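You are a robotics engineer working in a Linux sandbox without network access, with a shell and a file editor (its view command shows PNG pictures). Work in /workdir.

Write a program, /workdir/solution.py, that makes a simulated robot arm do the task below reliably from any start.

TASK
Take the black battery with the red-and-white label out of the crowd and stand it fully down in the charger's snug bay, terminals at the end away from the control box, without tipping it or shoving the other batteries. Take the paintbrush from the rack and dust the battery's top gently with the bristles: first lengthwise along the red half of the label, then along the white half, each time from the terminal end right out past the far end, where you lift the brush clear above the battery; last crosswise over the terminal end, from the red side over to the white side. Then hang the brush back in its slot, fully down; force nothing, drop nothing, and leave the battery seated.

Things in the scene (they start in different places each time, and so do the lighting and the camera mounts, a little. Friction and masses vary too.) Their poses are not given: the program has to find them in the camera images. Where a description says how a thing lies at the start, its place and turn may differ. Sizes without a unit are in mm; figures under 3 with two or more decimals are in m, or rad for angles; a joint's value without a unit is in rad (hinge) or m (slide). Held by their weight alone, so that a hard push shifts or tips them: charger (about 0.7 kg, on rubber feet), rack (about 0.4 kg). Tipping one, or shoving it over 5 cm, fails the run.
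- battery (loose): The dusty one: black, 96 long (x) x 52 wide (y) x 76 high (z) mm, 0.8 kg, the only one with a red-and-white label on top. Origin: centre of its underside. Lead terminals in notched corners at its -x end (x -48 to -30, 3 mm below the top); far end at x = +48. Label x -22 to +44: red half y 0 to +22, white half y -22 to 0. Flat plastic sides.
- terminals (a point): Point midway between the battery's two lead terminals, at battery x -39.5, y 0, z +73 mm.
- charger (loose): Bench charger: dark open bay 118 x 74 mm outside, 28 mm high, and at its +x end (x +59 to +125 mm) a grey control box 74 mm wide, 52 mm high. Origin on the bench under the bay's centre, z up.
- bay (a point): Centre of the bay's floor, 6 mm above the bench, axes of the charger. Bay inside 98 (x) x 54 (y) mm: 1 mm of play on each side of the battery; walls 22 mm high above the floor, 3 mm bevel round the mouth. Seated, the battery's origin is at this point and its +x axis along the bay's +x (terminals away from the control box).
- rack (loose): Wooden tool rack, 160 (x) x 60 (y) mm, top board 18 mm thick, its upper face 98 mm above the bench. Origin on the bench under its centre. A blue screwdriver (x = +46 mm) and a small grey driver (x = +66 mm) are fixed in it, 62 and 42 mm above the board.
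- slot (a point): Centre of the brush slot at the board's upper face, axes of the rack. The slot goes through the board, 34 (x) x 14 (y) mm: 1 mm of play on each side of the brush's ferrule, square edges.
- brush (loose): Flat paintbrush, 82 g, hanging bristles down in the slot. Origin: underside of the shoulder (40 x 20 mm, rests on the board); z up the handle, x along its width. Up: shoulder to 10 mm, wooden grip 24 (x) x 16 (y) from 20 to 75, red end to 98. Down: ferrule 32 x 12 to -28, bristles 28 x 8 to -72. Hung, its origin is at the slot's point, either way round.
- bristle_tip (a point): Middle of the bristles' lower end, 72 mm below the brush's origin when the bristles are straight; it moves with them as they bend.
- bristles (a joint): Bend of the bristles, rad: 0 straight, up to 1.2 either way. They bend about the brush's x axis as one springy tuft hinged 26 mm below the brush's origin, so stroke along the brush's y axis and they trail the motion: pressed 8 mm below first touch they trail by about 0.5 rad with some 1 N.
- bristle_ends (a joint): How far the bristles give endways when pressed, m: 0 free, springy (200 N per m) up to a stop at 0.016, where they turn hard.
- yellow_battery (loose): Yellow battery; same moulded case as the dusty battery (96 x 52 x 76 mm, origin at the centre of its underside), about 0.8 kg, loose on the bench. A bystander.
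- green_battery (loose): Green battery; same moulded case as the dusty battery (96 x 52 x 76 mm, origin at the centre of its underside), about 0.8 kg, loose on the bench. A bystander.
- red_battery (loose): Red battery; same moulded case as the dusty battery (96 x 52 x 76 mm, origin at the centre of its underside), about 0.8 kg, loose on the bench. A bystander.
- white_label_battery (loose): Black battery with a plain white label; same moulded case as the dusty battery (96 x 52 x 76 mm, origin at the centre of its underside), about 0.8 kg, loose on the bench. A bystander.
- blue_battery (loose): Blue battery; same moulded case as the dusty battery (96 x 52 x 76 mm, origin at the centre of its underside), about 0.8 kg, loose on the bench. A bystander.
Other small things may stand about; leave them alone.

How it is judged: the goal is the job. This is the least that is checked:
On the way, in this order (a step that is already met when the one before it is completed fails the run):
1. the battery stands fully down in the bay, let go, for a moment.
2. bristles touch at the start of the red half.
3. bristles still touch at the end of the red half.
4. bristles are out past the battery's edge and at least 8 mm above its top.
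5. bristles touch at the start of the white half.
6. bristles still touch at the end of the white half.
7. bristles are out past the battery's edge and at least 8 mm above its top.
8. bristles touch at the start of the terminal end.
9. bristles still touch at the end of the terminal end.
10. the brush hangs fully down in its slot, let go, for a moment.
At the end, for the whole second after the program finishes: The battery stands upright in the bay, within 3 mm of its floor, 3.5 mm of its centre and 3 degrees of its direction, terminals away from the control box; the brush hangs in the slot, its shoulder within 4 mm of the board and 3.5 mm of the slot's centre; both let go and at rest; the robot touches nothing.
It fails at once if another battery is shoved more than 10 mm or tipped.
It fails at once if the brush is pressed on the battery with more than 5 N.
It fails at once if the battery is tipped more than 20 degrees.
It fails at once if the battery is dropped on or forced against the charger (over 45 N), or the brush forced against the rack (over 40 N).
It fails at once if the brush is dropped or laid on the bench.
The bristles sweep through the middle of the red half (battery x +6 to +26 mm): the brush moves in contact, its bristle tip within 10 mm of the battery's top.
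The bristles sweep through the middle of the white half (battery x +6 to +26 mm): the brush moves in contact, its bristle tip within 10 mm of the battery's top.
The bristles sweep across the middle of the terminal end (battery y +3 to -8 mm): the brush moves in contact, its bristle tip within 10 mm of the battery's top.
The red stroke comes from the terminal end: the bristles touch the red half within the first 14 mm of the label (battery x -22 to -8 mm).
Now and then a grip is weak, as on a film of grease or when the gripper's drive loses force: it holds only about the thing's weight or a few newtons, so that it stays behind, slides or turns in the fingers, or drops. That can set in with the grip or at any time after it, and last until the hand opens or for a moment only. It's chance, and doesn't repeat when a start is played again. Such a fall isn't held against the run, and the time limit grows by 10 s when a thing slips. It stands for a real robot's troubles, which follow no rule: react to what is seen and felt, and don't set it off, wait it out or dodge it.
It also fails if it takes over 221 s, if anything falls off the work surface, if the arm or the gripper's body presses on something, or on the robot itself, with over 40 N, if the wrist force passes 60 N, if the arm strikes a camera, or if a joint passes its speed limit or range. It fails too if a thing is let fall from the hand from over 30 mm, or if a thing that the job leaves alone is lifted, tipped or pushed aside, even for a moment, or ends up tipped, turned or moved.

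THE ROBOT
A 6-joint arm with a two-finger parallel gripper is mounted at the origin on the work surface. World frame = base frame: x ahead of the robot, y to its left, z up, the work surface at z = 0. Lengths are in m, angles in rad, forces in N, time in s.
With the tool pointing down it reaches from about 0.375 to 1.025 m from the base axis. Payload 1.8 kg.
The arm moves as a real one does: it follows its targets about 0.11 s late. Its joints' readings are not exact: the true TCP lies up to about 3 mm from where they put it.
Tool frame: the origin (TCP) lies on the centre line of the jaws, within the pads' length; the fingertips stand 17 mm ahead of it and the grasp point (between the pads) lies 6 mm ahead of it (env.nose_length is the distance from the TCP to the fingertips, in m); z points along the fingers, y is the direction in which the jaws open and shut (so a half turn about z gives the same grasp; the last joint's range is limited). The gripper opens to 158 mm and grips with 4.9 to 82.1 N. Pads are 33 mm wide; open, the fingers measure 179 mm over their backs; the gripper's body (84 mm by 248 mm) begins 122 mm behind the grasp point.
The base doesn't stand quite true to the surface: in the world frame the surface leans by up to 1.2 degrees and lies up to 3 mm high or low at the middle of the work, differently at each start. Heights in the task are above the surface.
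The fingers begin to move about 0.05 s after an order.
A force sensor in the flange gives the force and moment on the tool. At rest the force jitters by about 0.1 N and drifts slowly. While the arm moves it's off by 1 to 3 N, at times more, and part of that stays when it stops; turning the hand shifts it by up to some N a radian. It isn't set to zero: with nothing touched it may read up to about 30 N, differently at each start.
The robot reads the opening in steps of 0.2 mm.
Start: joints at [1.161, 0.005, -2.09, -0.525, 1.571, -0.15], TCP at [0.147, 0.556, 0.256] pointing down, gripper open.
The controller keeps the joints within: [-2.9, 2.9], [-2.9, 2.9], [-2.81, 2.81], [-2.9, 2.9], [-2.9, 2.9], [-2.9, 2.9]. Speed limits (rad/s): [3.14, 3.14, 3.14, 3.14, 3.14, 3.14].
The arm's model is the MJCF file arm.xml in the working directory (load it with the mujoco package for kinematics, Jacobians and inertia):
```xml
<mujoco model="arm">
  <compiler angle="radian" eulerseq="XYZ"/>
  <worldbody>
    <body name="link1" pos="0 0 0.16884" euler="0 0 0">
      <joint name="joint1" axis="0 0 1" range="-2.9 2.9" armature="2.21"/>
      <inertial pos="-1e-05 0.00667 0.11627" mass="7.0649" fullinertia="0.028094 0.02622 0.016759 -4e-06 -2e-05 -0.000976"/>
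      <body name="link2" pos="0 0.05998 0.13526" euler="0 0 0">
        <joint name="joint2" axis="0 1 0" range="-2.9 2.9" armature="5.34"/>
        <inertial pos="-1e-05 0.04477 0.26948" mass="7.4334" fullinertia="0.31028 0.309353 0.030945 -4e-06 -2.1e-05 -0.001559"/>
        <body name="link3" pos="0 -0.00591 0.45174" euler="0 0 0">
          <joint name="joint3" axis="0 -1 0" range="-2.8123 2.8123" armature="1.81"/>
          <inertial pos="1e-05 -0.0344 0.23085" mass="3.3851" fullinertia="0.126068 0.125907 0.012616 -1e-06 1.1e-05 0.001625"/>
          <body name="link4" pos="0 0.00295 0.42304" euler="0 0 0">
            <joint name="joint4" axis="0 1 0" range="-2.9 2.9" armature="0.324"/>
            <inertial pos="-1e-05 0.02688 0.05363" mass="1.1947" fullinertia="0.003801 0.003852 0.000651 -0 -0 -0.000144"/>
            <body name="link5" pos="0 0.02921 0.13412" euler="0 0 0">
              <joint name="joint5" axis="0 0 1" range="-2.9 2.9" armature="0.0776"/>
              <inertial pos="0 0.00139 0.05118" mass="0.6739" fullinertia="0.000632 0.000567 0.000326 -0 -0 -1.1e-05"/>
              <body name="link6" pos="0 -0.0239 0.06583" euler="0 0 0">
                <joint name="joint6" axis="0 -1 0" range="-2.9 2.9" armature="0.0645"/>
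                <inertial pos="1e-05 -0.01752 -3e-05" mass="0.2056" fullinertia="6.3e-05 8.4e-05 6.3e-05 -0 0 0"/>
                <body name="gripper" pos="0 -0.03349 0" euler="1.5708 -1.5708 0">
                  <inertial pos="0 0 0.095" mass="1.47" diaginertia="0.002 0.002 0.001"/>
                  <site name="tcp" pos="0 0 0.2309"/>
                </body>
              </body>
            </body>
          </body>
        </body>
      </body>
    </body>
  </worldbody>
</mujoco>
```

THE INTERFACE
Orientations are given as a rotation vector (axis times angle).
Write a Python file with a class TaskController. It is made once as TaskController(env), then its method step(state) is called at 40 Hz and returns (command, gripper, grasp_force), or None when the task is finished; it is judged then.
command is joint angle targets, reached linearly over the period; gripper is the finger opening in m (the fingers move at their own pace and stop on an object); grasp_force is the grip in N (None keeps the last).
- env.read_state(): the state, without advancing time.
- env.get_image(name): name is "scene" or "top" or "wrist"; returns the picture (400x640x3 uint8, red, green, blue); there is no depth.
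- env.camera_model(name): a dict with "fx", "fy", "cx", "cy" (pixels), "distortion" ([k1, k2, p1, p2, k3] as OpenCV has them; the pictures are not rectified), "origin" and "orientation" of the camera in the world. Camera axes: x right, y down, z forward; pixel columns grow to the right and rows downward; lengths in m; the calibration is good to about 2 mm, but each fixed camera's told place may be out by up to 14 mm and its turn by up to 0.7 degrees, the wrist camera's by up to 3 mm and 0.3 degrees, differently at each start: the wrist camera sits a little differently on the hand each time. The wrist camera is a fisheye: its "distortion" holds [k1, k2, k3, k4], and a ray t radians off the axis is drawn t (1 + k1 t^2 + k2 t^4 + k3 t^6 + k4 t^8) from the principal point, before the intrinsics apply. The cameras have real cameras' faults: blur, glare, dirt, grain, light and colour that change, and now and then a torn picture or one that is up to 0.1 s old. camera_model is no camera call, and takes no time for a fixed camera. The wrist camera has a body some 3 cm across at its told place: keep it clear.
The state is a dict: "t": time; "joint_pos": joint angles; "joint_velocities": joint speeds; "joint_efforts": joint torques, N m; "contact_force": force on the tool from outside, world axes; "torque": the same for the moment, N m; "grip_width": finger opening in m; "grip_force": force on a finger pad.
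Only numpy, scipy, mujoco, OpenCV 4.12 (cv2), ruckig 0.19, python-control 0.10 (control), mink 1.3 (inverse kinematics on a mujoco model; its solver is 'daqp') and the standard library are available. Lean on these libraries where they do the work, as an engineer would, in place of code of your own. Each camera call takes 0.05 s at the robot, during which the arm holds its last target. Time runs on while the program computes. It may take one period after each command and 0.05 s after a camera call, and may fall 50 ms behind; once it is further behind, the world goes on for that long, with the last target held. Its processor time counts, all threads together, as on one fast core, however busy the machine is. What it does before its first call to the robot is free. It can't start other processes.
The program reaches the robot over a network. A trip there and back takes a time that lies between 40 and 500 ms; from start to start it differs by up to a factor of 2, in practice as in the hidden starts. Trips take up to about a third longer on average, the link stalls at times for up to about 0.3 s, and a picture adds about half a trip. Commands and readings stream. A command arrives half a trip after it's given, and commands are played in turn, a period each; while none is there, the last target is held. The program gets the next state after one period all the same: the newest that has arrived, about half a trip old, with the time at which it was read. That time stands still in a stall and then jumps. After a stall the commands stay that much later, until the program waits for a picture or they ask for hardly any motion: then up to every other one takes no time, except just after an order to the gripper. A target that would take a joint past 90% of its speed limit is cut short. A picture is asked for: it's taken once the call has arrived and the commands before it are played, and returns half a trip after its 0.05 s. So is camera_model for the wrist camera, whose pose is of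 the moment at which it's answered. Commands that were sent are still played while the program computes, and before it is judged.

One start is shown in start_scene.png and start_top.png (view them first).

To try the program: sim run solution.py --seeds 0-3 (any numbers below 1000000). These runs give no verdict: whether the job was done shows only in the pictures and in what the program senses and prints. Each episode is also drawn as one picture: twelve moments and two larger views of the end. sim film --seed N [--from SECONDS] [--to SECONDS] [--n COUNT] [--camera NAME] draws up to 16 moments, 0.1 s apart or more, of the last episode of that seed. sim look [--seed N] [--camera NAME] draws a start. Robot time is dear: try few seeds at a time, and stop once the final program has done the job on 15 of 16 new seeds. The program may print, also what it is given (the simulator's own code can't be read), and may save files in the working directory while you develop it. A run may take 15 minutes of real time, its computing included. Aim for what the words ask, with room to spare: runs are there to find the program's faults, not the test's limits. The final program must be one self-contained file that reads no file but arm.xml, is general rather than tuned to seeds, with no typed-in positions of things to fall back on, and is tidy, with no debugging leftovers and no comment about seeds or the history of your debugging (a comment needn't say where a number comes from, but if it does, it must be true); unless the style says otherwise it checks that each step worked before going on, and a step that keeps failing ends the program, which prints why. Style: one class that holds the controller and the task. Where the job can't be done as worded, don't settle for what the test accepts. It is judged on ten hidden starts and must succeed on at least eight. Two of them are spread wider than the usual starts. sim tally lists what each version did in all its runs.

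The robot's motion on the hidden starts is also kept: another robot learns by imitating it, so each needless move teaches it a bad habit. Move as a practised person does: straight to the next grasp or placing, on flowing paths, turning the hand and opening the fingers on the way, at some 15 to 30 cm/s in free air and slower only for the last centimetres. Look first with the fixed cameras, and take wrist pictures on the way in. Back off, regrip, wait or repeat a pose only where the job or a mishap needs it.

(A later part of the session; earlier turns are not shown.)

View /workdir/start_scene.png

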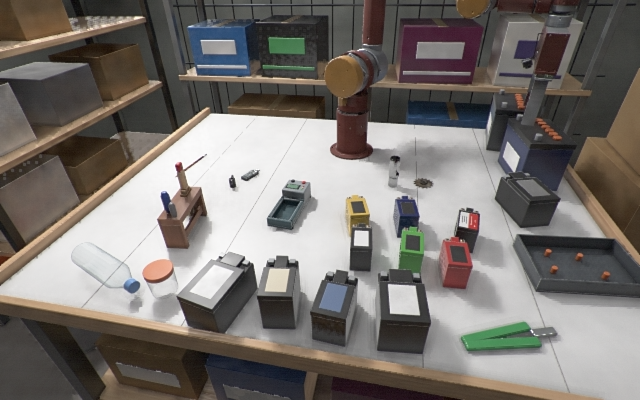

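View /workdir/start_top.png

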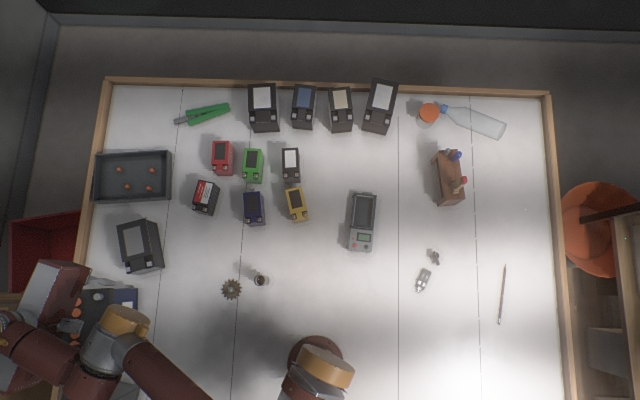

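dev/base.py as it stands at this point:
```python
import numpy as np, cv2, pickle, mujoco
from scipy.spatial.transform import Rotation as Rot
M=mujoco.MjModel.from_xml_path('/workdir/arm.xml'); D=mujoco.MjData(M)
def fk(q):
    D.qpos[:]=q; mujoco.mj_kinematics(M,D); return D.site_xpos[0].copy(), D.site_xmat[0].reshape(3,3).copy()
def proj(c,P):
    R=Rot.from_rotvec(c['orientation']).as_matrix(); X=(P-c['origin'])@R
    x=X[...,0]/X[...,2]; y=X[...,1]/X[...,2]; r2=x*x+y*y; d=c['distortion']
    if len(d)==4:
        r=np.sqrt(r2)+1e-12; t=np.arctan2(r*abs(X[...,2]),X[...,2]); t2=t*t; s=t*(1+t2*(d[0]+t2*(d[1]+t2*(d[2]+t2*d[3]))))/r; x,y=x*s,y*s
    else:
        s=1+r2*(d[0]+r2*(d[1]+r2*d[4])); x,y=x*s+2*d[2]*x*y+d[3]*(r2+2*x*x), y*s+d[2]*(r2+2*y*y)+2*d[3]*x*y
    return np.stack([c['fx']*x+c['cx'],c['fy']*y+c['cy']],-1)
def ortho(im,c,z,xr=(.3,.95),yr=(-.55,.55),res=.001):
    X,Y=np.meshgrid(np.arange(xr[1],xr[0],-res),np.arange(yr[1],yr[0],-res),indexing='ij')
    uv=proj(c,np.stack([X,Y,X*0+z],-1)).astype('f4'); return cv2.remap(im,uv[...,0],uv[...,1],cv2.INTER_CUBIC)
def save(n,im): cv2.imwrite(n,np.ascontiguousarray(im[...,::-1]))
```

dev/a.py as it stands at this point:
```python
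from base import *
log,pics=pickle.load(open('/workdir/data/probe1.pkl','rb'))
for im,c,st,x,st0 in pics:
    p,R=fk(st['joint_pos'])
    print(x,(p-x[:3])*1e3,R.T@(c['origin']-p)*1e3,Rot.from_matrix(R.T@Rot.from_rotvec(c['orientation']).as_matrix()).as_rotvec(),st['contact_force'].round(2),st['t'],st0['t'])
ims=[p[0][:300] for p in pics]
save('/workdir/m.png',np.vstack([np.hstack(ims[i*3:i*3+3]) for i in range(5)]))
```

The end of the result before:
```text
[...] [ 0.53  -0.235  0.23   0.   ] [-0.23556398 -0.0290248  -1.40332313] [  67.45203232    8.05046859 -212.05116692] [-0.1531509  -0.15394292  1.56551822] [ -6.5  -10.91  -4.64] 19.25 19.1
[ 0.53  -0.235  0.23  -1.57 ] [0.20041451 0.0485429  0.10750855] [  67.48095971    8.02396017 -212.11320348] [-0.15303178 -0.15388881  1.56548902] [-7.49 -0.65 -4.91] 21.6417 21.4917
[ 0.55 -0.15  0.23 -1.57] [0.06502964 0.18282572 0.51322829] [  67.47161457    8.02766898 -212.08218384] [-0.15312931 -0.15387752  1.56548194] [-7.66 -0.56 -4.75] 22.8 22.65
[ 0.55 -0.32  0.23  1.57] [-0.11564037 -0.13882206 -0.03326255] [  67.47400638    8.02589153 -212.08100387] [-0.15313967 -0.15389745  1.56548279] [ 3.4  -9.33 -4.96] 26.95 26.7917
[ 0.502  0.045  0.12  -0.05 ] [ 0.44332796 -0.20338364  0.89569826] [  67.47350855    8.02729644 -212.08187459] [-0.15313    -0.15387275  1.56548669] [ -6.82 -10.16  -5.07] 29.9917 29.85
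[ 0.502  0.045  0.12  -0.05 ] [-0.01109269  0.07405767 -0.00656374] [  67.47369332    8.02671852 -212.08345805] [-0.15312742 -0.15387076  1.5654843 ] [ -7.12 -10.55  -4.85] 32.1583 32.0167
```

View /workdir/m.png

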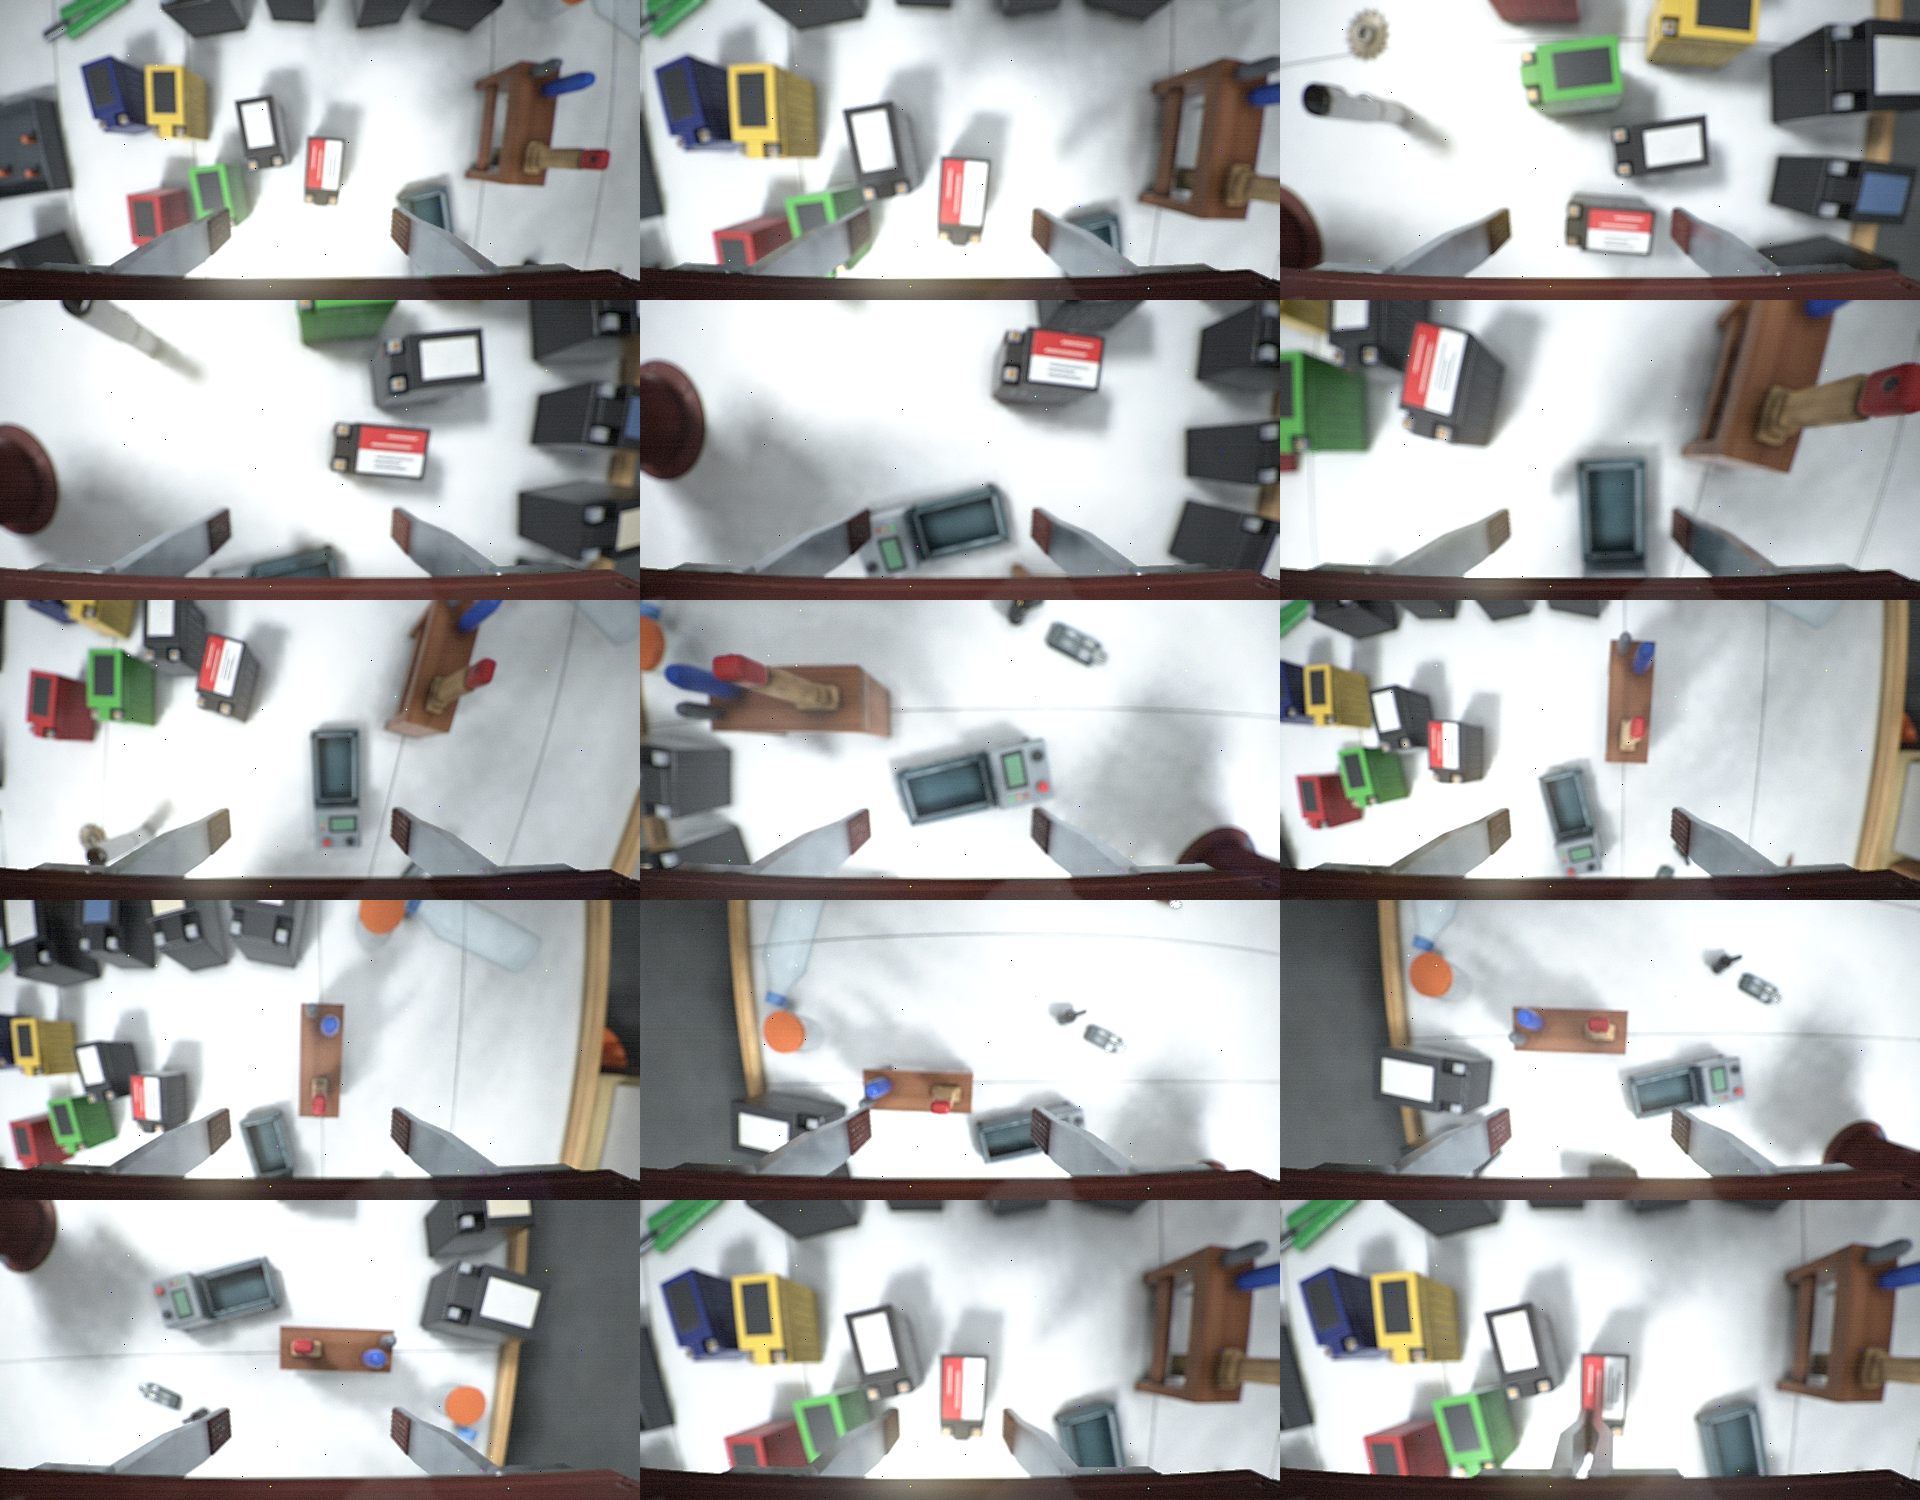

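```bash
cd /workdir; cat > dev/a.py <<'E'
from base import *
log,pics=pickle.load(open('/workdir/data/probe1.pkl','rb'))
def o(i,z,c,h=.11): return ortho(pics[i][0],pics[i][1],z,(c[0]-h,c[0]+h),(c[1]-h,c[1]+h),.0005)[:440,:440]
B=(.505,.045);C=(.39,-.13);R=(.57,-.235)
rows=[[o(i,.076,B) for i in (1,2,3,5)],[o(i,.028,C) for i in (4,5,6,7)],[o(i,.098,R) for i in (8,9,11,7)]]
save('/workdir/m.png',np.vstack([np.hstack(r) for r in rows]))
E
python dev/a.py
```

View /workdir/m.png

View /workdir/pics/film_3_1.png

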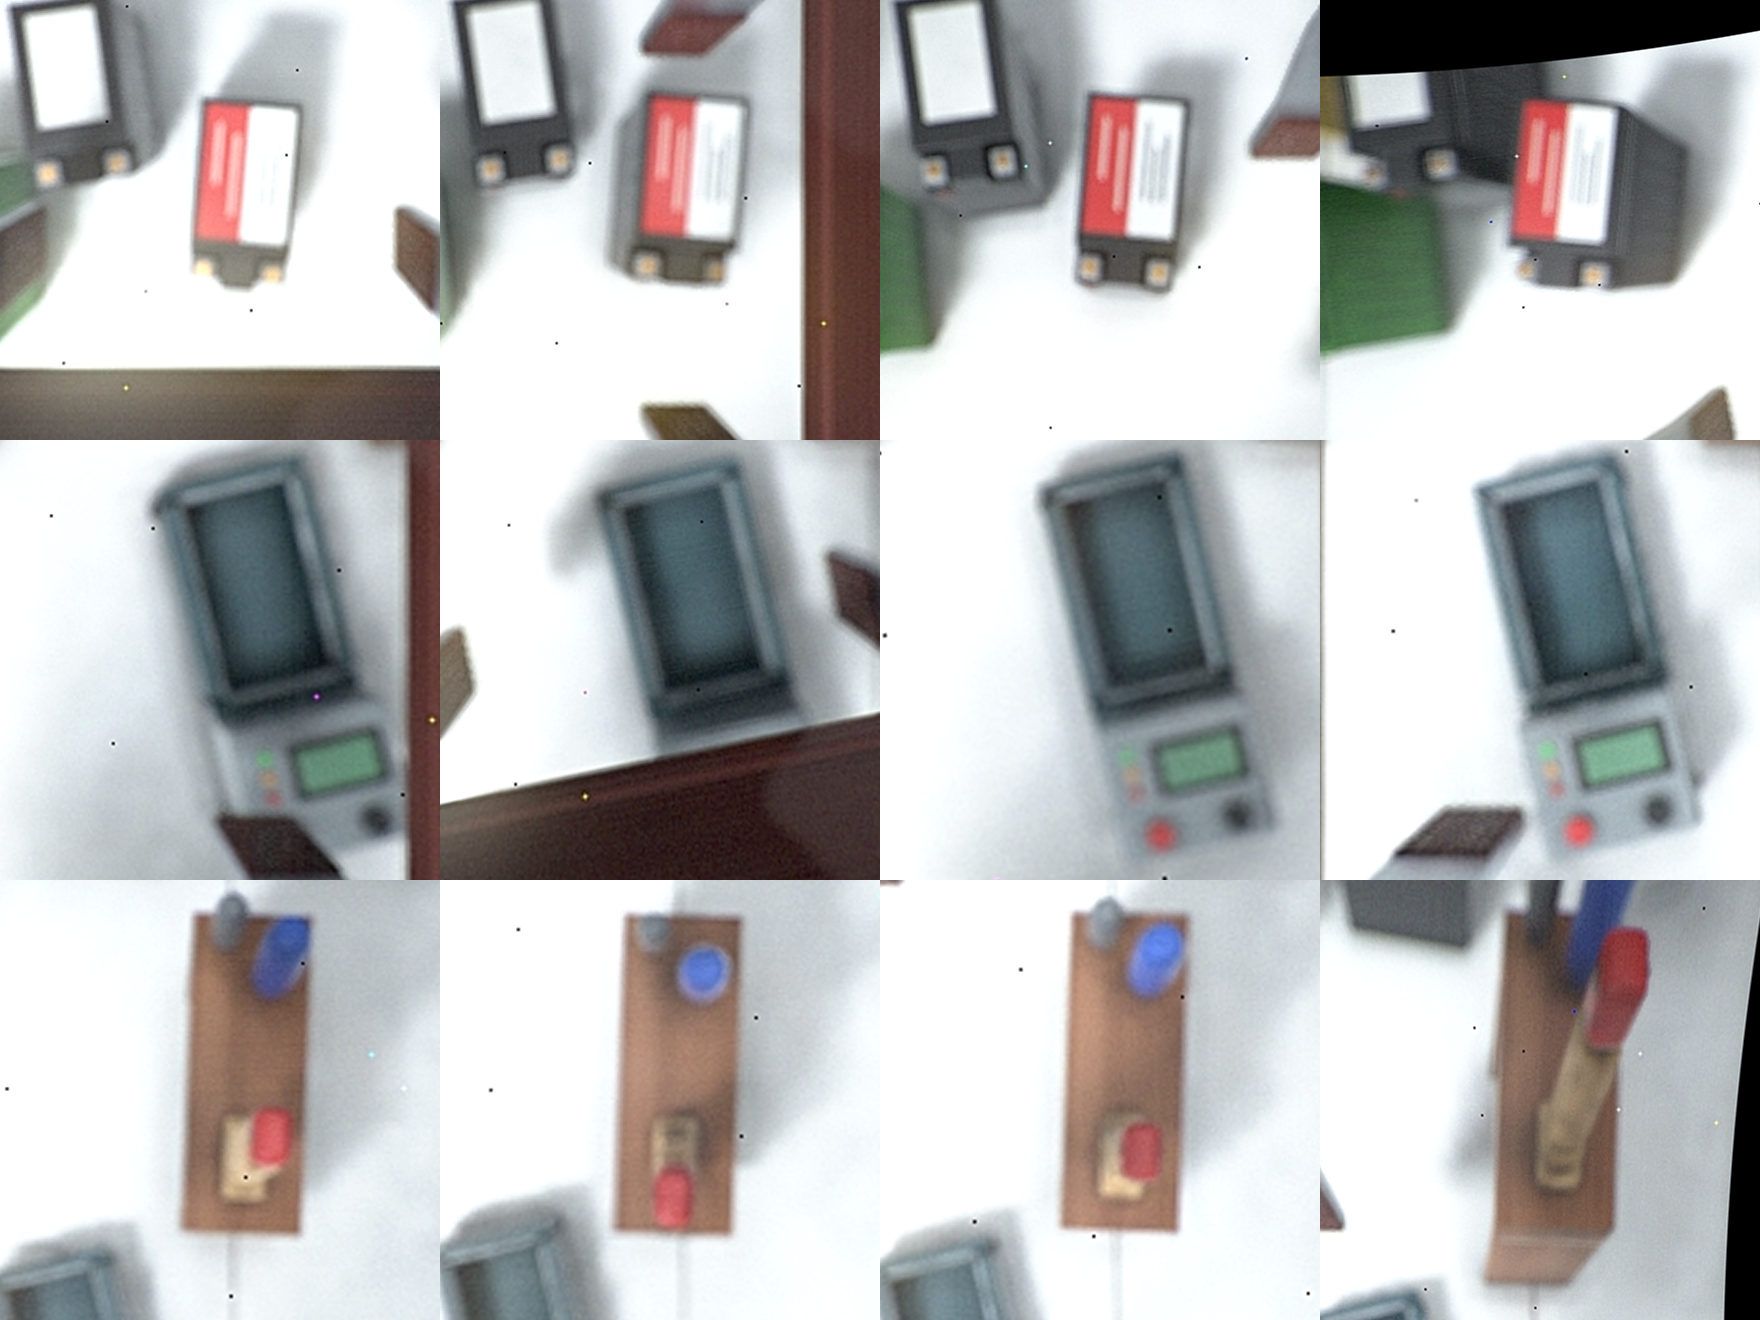

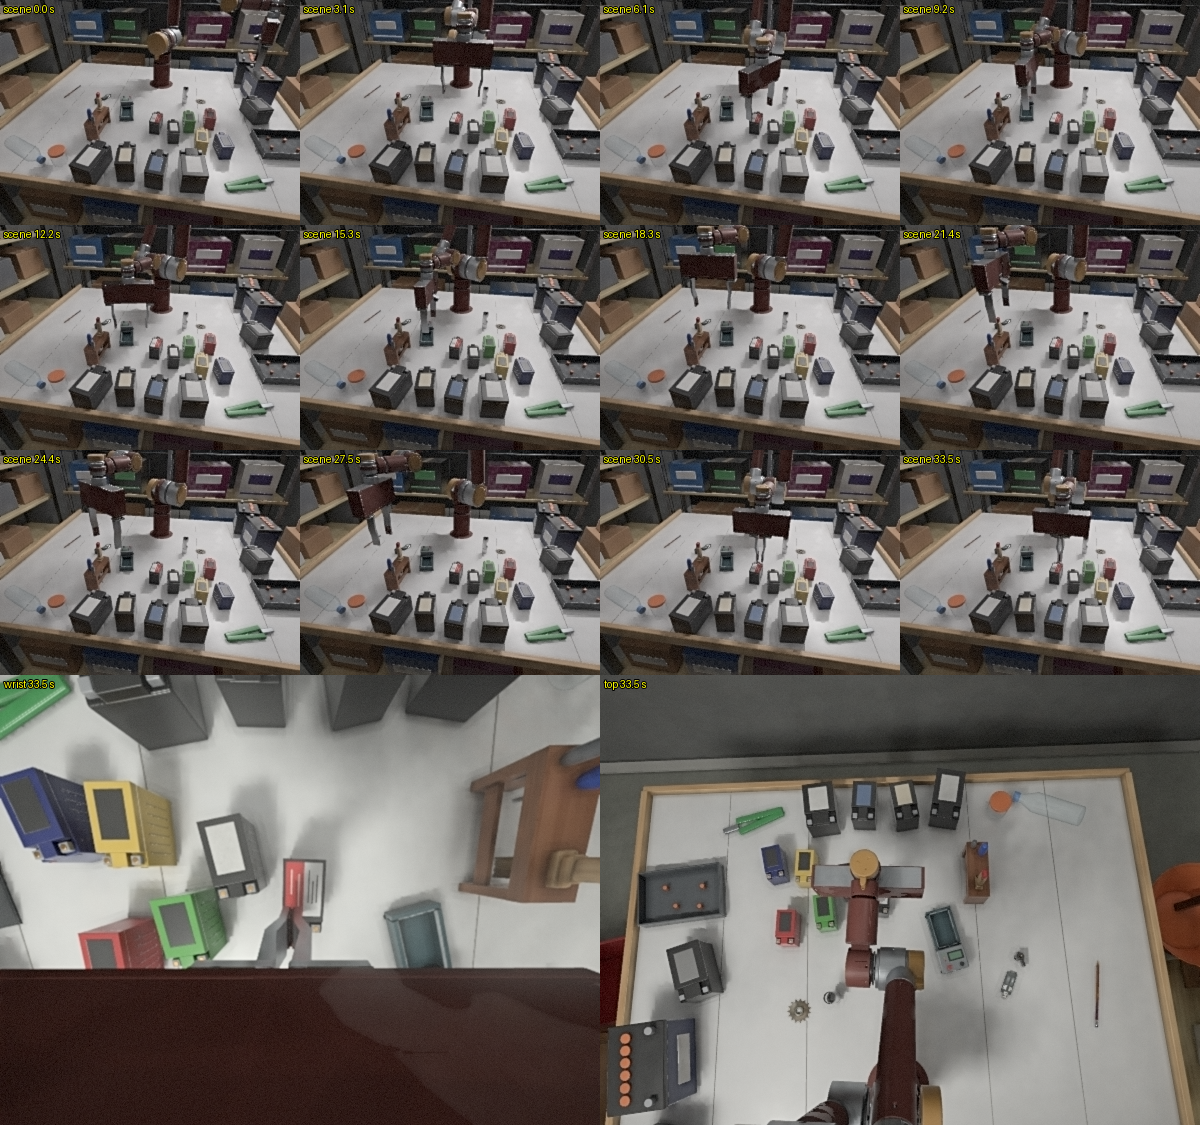

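```bash
cd /workdir; sim film --seed 1 --from 33.4 --to 33.5 --n 1 --camera scene; sim film --seed 1 --from 30 --to 30.1 --n 1 --camera wrist; ls -t pics | head -3; cat > dev/a.py <<'E'
from base import *
import glob,os
f=sorted(glob.glob('/workdir/pics/film*'),key=os.path.getmtime)
a=cv2.imread(f[-2]);b=cv2.imread(f[-1]);print(a.shape,b.shape)
log,pics=pickle.load(open('/workdir/data/probe1.pkl','rb'))
h,w=a.shape[:2]
r=lambda x:cv2.resize(x,(800,600),interpolation=cv2.INTER_CUBIC)
cv2.imwrite('/workdir/m.png',np.vstack([np.hstack([r(a[int(h*.2):int(h*.62),int(w*.35):int(w*.7)]),r(pics[-1][0][190:280,250:370,::-1])]),np.hstack([r(pics[-2][0][190:295,150:290,::-1]),r(pics[-2][0][190:295,340:480,::-1])])]))
w=np.array([(l[0]['t'],l[0]['grip_width'],l[0]['grip_force'],l[2]) for l in log]); print(w[-62::4])
E
python dev/a.py
```

View /workdir/m.png

```text
picture: /workdir/pics/part_0_1.png
picture: /workdir/pics/part_1_1.png
part_1_1.png
part_0_1.png
film_3_1.png
Traceback (most recent call last):
  File "/workdir/dev/a.py", line 4, in <module>
    a=cv2.imread(f[-2]);b=cv2.imread(f[-1]);print(a.shape,b.shape)
                 ~^^^^
IndexError: list index out of range
```

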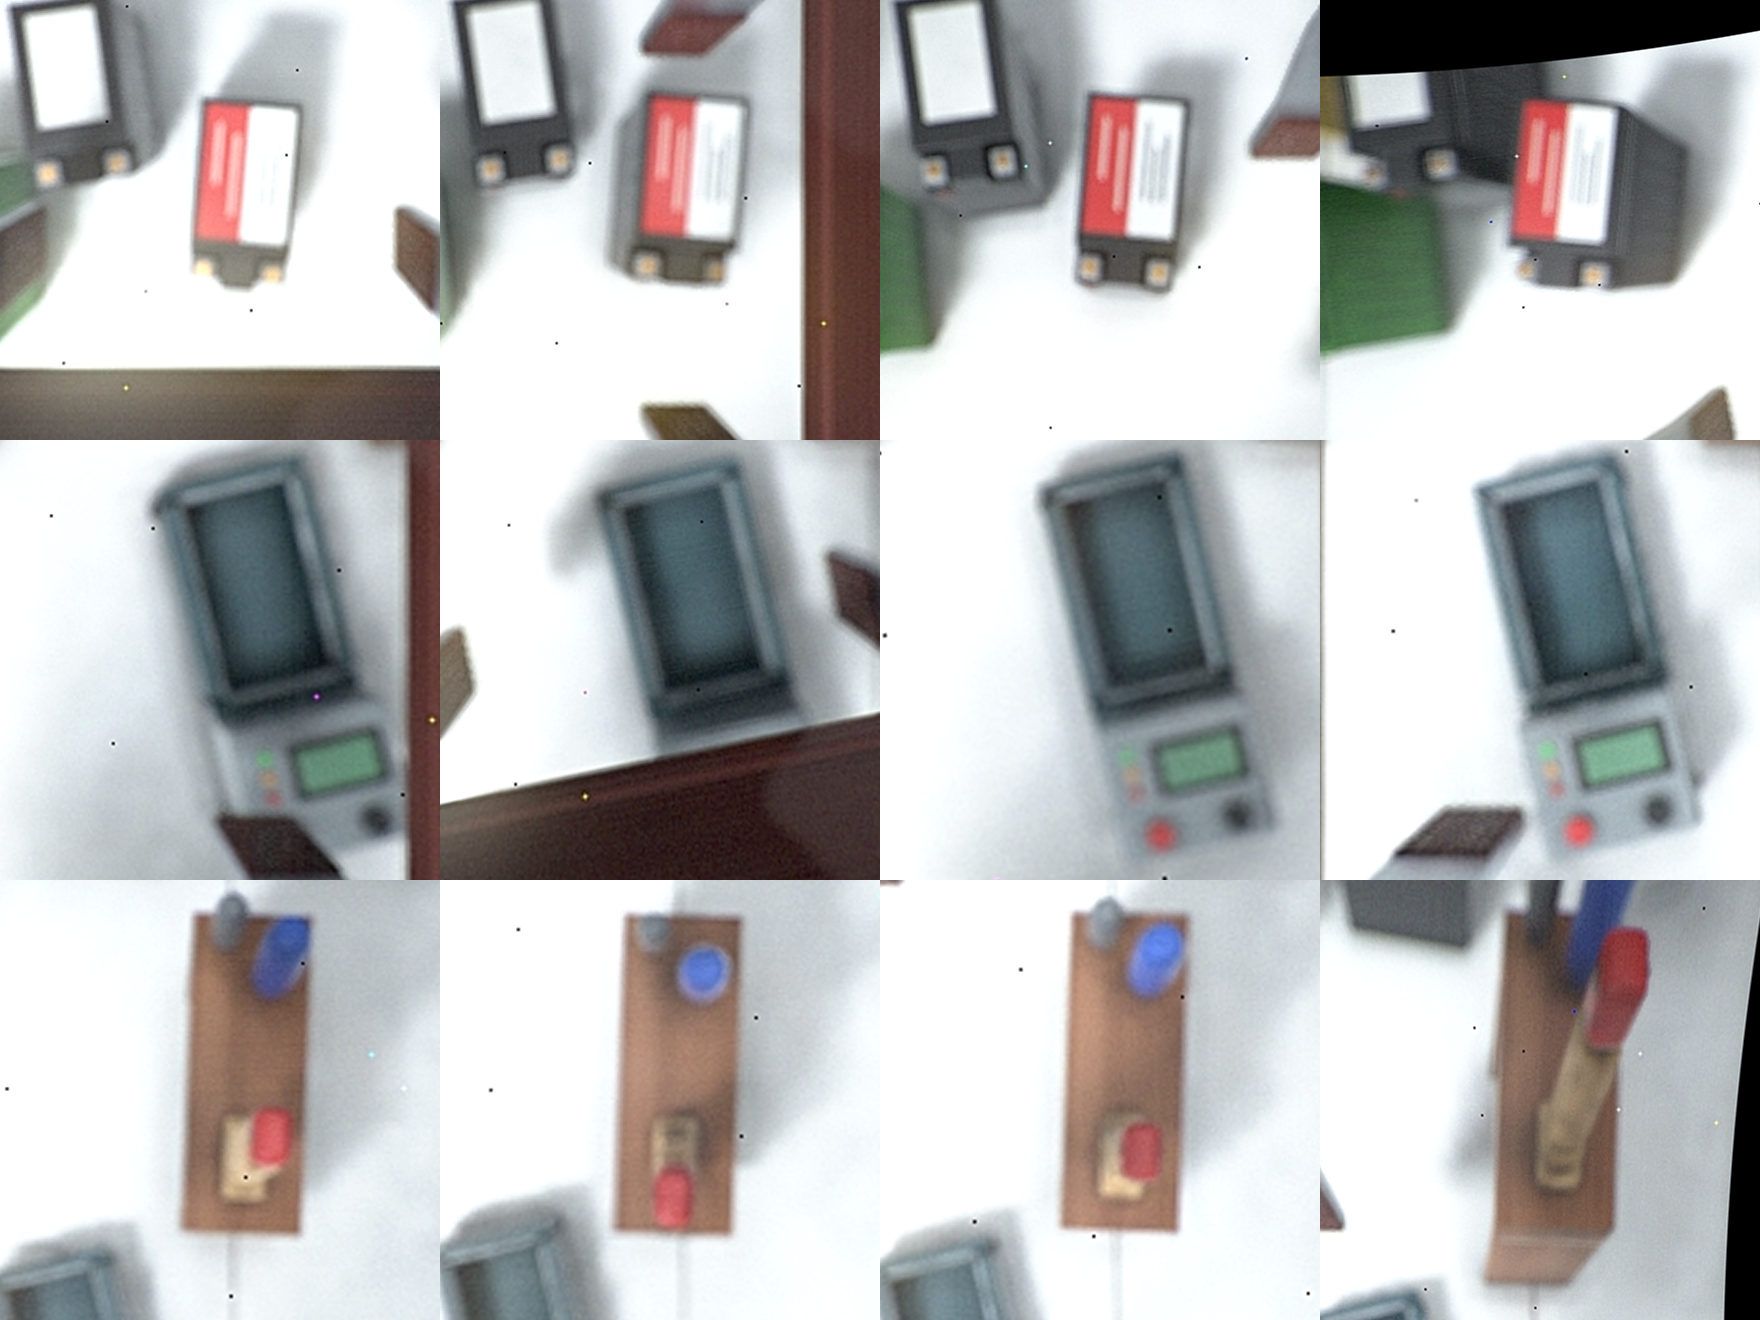

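```bash
cd /workdir; sed -i 's/film\*/part*/' dev/a.py; python dev/a.py
```

View /workdir/m.png

```text
(450, 1200, 3) (450, 1200, 3)
[[3.01833e+01 9.99440e-02 0.00000e+00 0.00000e+00]
 [3.02917e+01 7.91120e-02 0.00000e+00 0.00000e+00]
 [3.03833e+01 5.28240e-02 0.00000e+00 0.00000e+00]
 [3.04917e+01 2.05840e-02 0.00000e+00 0.00000e+00]
 [3.05833e+01 3.22400e-03 0.00000e+00 0.00000e+00]
 [3.06833e+01 4.96000e-04 0.00000e+00 0.00000e+00]
 [3.07833e+01 4.96000e-04 0.00000e+00 0.00000e+00]
 [3.08917e+01 4.96000e-04 0.00000e+00 0.00000e+00]
 [3.09917e+01 4.96000e-04 0.00000e+00 0.00000e+00]
 [3.10833e+01 4.96000e-04 0.00000e+00 0.00000e+00]
 [3.11833e+01 4.96000e-04 0.00000e+00 0.00000e+00]
 [3.12917e+01 4.96000e-04 0.00000e+00 0.00000e+00]
 [3.13917e+01 4.96000e-04 0.00000e+00 0.00000e+00]
 [3.14833e+01 4.96000e-04 0.00000e+00 0.00000e+00]
 [3.15917e+01 4.96000e-04 0.00000e+00 0.00000e+00]
 [3.16833e+01 4.96000e-04 0.00000e+00 0.00000e+00]]
```

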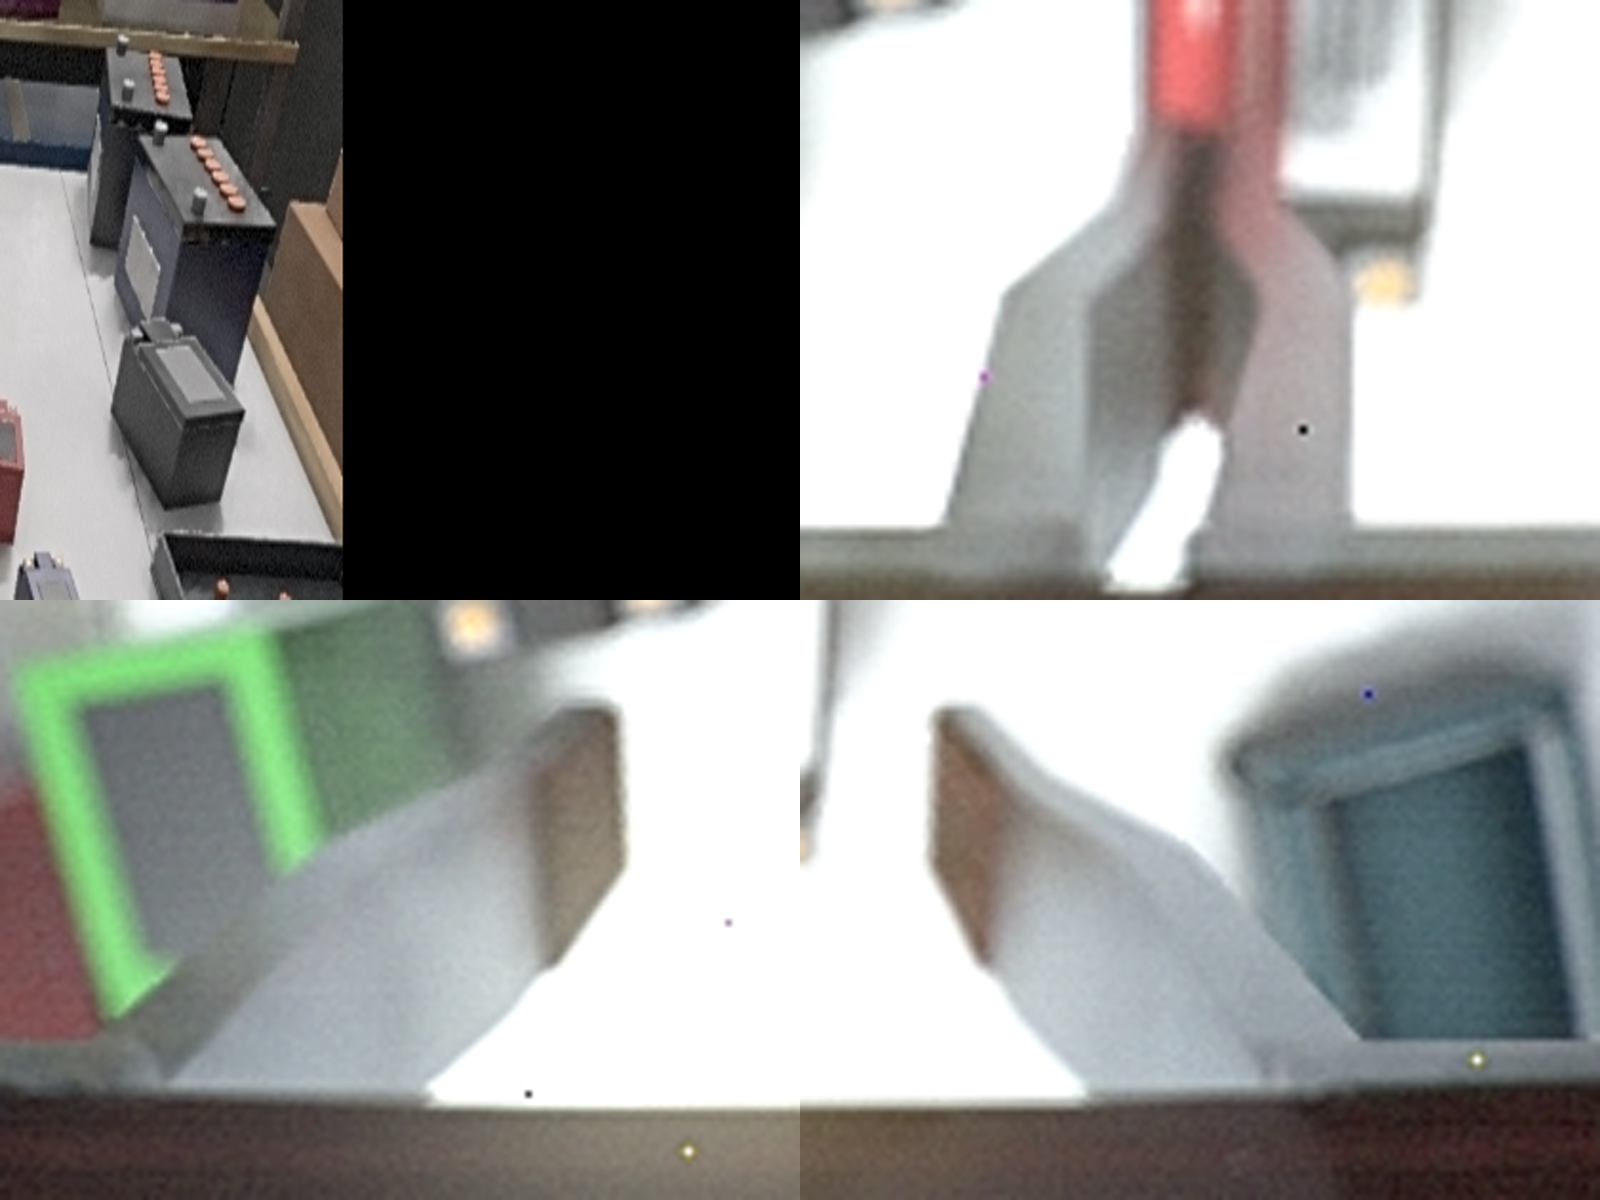

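```bash
cd /workdir; python -c "
import mujoco,mink,matplotlib;print(mujoco.__version__)"; python -c "
import mujoco;print(mujoco.__version__,mujoco.mj_multiRay.__doc__,mujoco.mj_geomDistance.__doc__)"
cat > dev/a.py <<'E'
from base import *
np.set_printoptions(precision=2,suppress=True,linewidth=150)
log,pics=pickle.load(open('/workdir/data/probe1.pkl','rb'))
for st,x,w,f in log:
    if 3.6<st['t']<4.9 or 7.2<st['t']<8.4:
        p,R=fk(st['joint_pos']); print(round(st['t'],3),x[:3]*1e3,p*1e3,st['contact_force'],st['torque'])
E
python dev/a.py
mkdir -p data/look; time (for s in $(seq 0 59); do f=$(sim look --seed $s --camera top | awk '{print $2}'); cp $f data/look/top$s.png; done)
```

```text
3.10.0
3.10.0 mj_multiRay(m: mujoco._structs.MjModel, d: mujoco._structs.MjData, pnt: typing.Annotated[numpy.typing.NDArray[numpy.float64], "[3, 1]"], vec: typing.Annotated[numpy.typing.NDArray[numpy.float64], "[m, 1]"], geomgroup: typing.Annotated[numpy.typing.NDArray[numpy.uint8], "[6, 1]"] | None, flg_static: bool, bodyexclude: typing.SupportsInt | typing.SupportsIndex, geomid: typing.Annotated[numpy.typing.NDArray[numpy.int32], "[m, 1]", "flags.writeable"], dist: typing.Annotated[numpy.typing.NDArray[numpy.float64], "[m, 1]", "flags.writeable"], normal: typing.Annotated[numpy.typing.NDArray[numpy.float64], "[m, 1]", "flags.writeable"] | None, nray: typing.SupportsInt | typing.SupportsIndex, cutoff: typing.SupportsFloat | typing.SupportsIndex) -> None

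Intersect multiple rays emanating from a single point, compute normals if given. Similar semantics to mj_ray, but vec, normal and dist are arrays. Geoms further than cutoff are ignored.
 mj_geomDistance(m: mujoco._structs.MjModel, d: mujoco._structs.MjData, geom1: typing.SupportsInt | typing.SupportsIndex, geom2: typing.SupportsInt | typing.SupportsIndex, distmax: typing.SupportsFloat | typing.SupportsIndex, fromto: typing.Annotated[numpy.typing.NDArray[numpy.float64], "[m, n]", "flags.writeable", "flags.c_contiguous"] | None) -> float

Return smallest signed distance between two geoms and optionally segment from geom1 to geom2.

3.675 [480.19  45.   199.23] [479.95  45.22 199.99] [ -6.71 -10.4   -4.82] [-0.07  0.11 -0.19]
3.708 [480.59  45.   197.6 ] [479.96  45.22 200.  ] [ -6.52 -10.08  -5.28] [-0.07  0.08 -0.18]
3.725 [481.27  45.   194.79] [479.96  45.22 200.  ] [ -6.6  -10.19  -4.97] [-0.08  0.1  -0.2 ]
3.75 [482.28  45.   190.68] [479.96  45.22 200.  ] [ -6.44 -10.18  -5.1 ] [-0.07  0.11 -0.2 ]
3.783 [483.59  45.   185.32] [479.96  45.22 199.99] [ -6.8  -10.25  -5.  ] [-0.07  0.09 -0.19]
3.808 [485.17  45.   178.83] [479.97  45.22 200.  ] [ -6.95 -10.14  -5.17] [-0.06  0.1  -0.19]
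3.825 [486.98  45.   171.43] [479.97  45.22 200.  ] [ -6.67 -10.18  -5.18] [-0.08  0.09 -0.19]
3.85 [488.95  45.   163.38] [479.97  45.22 200.  ] [-6.61 -9.88 -5.03] [-0.06  0.1  -0.18]
3.883 [491.  45. 155.] [480.05  45.13 200.  ] [ -6.82 -10.12  -4.96] [-0.05  0.14 -0.19]
3.908 [493.05  45.   146.62] [480.33  44.95 199.99] [ -7.91 -10.51  -4.56] [-0.1   0.18 -0.2 ]
3.933 [495.02  45.   138.57] [481.07  44.9  199.91] [ -8.52 -10.44  -5.01] [-0.08  0.25 -0.21]
3.95 [496.83  45.   131.17] [481.92  44.93 199.76] [ -8.89 -10.74  -5.11] [-0.07  0.27 -0.2 ]
3.983 [498.41  45.   124.68] [484.64  44.95 198.94] [-8.58 -9.55 -3.25] [-0.02  0.26 -0.19]
4.008 [499.72  45.   119.32] [487.39  44.75 197.46] [-7.7  -9.3  -2.27] [-0.01  0.14 -0.19]
4.025 [500.73  45.   115.21] [489.28  44.46 195.76] [ -8.06 -10.2   -1.09] [-0.05  0.1  -0.22]
4.058 [501.41  45.   112.4 ] [492.68  43.93 190.16] [ -5.78 -10.45  -0.09] [-0.13  0.08 -0.2 ]
4.075 [501.81  45.   110.77] [494.07  43.86 186.2 ] [ -6.51 -10.36  -0.78] [-0.12  0.06 -0.2 ]
4.108 [501.97  45.   110.1 ] [496.23  43.86 176.29] [-5.4  -9.92 -2.13] [-0.02  0.03 -0.19]
4.133 [502.  45. 110.] [497.12  43.74 167.66] [-5.36 -9.41 -4.05] [ 0.    0.01 -0.2 ]
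4.15 [502.  45. 110.] [497.43  43.49 161.74] [ -5.67 -10.86  -4.93] [-0.03  0.07 -0.21]
4.183 [502.  45. 110.] [498.17  42.98 150.39] [ -7.92 -12.1   -6.31] [-0.22  0.23 -0.21]
4.208 [502.  45. 110.] [499.3   43.25 142.52] [ -6.61 -11.06  -6.38] [-0.09  0.17 -0.19]
4.233 [502.  45. 110.] [500.68  43.52 135.21] [ -5.58 -10.    -6.94] [ 0.08  0.04 -0.21]
4.25 [502.  45. 110.] [501.46  43.36 130.67] [ -5.67 -10.48  -7.14] [ 0.06 -0.02 -0.19]
4.283 [502.  45. 110.] [502.41  42.57 122.62] [ -5.64 -10.82  -7.86] [-0.15 -0.   -0.2 ]
4.308 [502.  45. 110.] [502.71  42.28 117.75] [ -4.92 -12.08  -8.41] [-0.21  0.02 -0.21]
4.333 [502.  45. 110.] [502.87  42.57 114.09] [ -6.36 -11.29  -7.68] [-0.13  0.05 -0.2 ]
4.358 [502.  45. 110.] [503.03  42.98 111.72] [-5.88 -9.98 -7.59] [-0.01  0.09 -0.19]
4.383 [502.  45. 110.] [503.36  43.1  110.56] [-6.69 -9.48 -7.18] [ 0.    0.11 -0.2 ]
4.4 [502.  45. 110.] [503.72  42.98 110.33] [ -6.92 -10.13  -6.32] [-0.03  0.12 -0.21]
4.842 [502.  45. 110.] [502.47  43.55 109.45] [ -6.25 -10.48  -4.77] [-0.06  0.08 -0.19]
4.867 [502.  45. 110.] [502.38  43.67 109.39] [ -6.09 -10.66  -4.78] [-0.07  0.08 -0.2 ]
4.892 [502.  45. 110.] [502.29  43.81 109.34] [ -6.31 -10.44  -4.77] [-0.08  0.08 -0.21]
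7.242 [501.55  44.27 110.  ] [502.18  45.09 110.12] [ 3.46 -9.45 -5.11] [-0.17 -0.   -0.1 ]
7.267 [500.62  42.74 110.  ] [502.18  45.09 110.12] [ 3.48 -9.51 -4.87] [-0.16  0.   -0.1 ]
7.283 [498.99  40.08 110.  ] [502.18  45.09 110.12] [ 3.59 -9.46 -4.94] [-0.16  0.01 -0.1 ]
7.308 [496.62  36.2  110.  ] [502.18  45.09 110.12] [ 3.45 -9.28 -4.59] [-0.16  0.01 -0.1 ]
7.342 [493.52  31.14 110.  ] [502.18  45.09 110.12] [ 3.38 -9.18 -4.98] [-0.15 -0.01 -0.1 ]
7.367 [489.77  25.01 110.  ] [502.18  45.09 110.12] [ 3.24 -9.48 -4.82] [-0.14  0.01 -0.1 ]
7.392 [485.49  18.02 110.  ] [502.18  45.09 110.12] [ 3.28 -9.58 -4.94] [-0.15  0.   -0.1 ]
7.408 [480.84  10.42 110.  ] [502.18  45.09 110.12] [ 3.36 -9.66 -4.79] [-0.15  0.01 -0.1 ]
7.433 [476.    2.5 110. ] [502.18  45.09 110.12] [ 3.61 -9.37 -4.7 ] [-0.16  0.   -0.09]
7.467 [471.16  -5.42 110.  ] [502.09  45.1  110.13] [ 4.22 -9.61 -4.56] [-0.13 -0.08 -0.1 ]
7.483 [466.51 -13.02 110.  ] [501.86  45.07 110.13] [ 4.37 -9.21 -4.72] [-0.14 -0.12 -0.09]
7.517 [462.23 -20.01 110.  ] [500.8   44.97 110.13] [ 4.5  -7.08 -4.4 ] [ 0.11 -0.16 -0.1 ]
7.533 [458.48 -26.14 110.  ] [499.89  44.4  110.09] [ 4.53 -6.11 -5.2 ] [ 0.23 -0.15 -0.09]
7.558 [455.38 -31.2  110.  ] [498.05  42.26 109.94] [ 4.32 -6.7  -4.91] [ 0.14 -0.12 -0.08]
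7.583 [453.01 -35.08 110.  ] [495.72  39.08 109.71] [ 4.61 -5.98 -5.1 ] [ 0.2  -0.16 -0.1 ]
7.608 [451.38 -37.74 110.  ] [492.83  34.57 109.5 ] [ 4.76 -6.39 -5.95] [ 0.13 -0.18 -0.09]
7.642 [450.45 -39.27 110.  ] [488.13  26.98 109.36] [ 3.51 -7.57 -4.93] [ 0.05 -0.13 -0.1 ]
7.667 [450.06 -39.9  110.  ] [484.12  20.45 109.36] [ 3.91 -9.47 -5.1 ] [ 0.01 -0.09 -0.11]
7.692 [450. -40. 110.] [479.81  13.36 109.39] [ 3.53 -9.29 -4.96] [-0.05 -0.06 -0.1 ]
7.717 [450. -40. 110.] [475.28   5.87 109.41] [ 3.82 -9.1  -4.25] [-0.13 -0.03 -0.08]
7.742 [450. -40. 110.] [470.66  -1.72 109.4 ] [  2.54 -11.15  -2.94] [-0.25  0.03 -0.11]
7.758 [450. -40. 110.] [467.63  -6.6  109.39] [  2.73 -12.34  -3.27] [-0.3   0.07 -0.09]
7.792 [450. -40. 110.] [461.99 -15.54 109.34] [  1.18 -12.28  -3.9 ] [-0.38  0.11 -0.09]
7.817 [450. -40. 110.] [458.28 -21.32 109.32] [  0.62 -11.38  -3.34] [-0.4   0.15 -0.09]
7.833 [450. -40. 110.] [456.15 -24.67 109.33] [  0.62 -11.11  -4.14] [-0.43  0.19 -0.1 ]
7.867 [450. -40. 110.] [452.77 -30.04 109.36] [  1.01 -11.88  -5.31] [-0.45  0.2  -0.09]
7.892 [450. -40. 110.] [451.07 -32.84 109.43] [  1.57 -11.69  -5.37] [-0.43  0.19 -0.1 ]
7.908 [450. -40. 110.] [450.32 -34.17 109.49] [  1.51 -11.59  -4.86] [-0.38  0.17 -0.09]
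7.933 [450. -40. 110.] [449.71 -35.52 109.63] [  2.14 -10.85  -4.72] [-0.29  0.13 -0.08]
7.967 [449.97 -40.1  110.  ] [449.58 -36.7  109.88] [ 3.36 -9.83 -4.86] [-0.21  0.05 -0.11]

real	2m22.271s
user	0m2.356s
sys	0m0.894s
```

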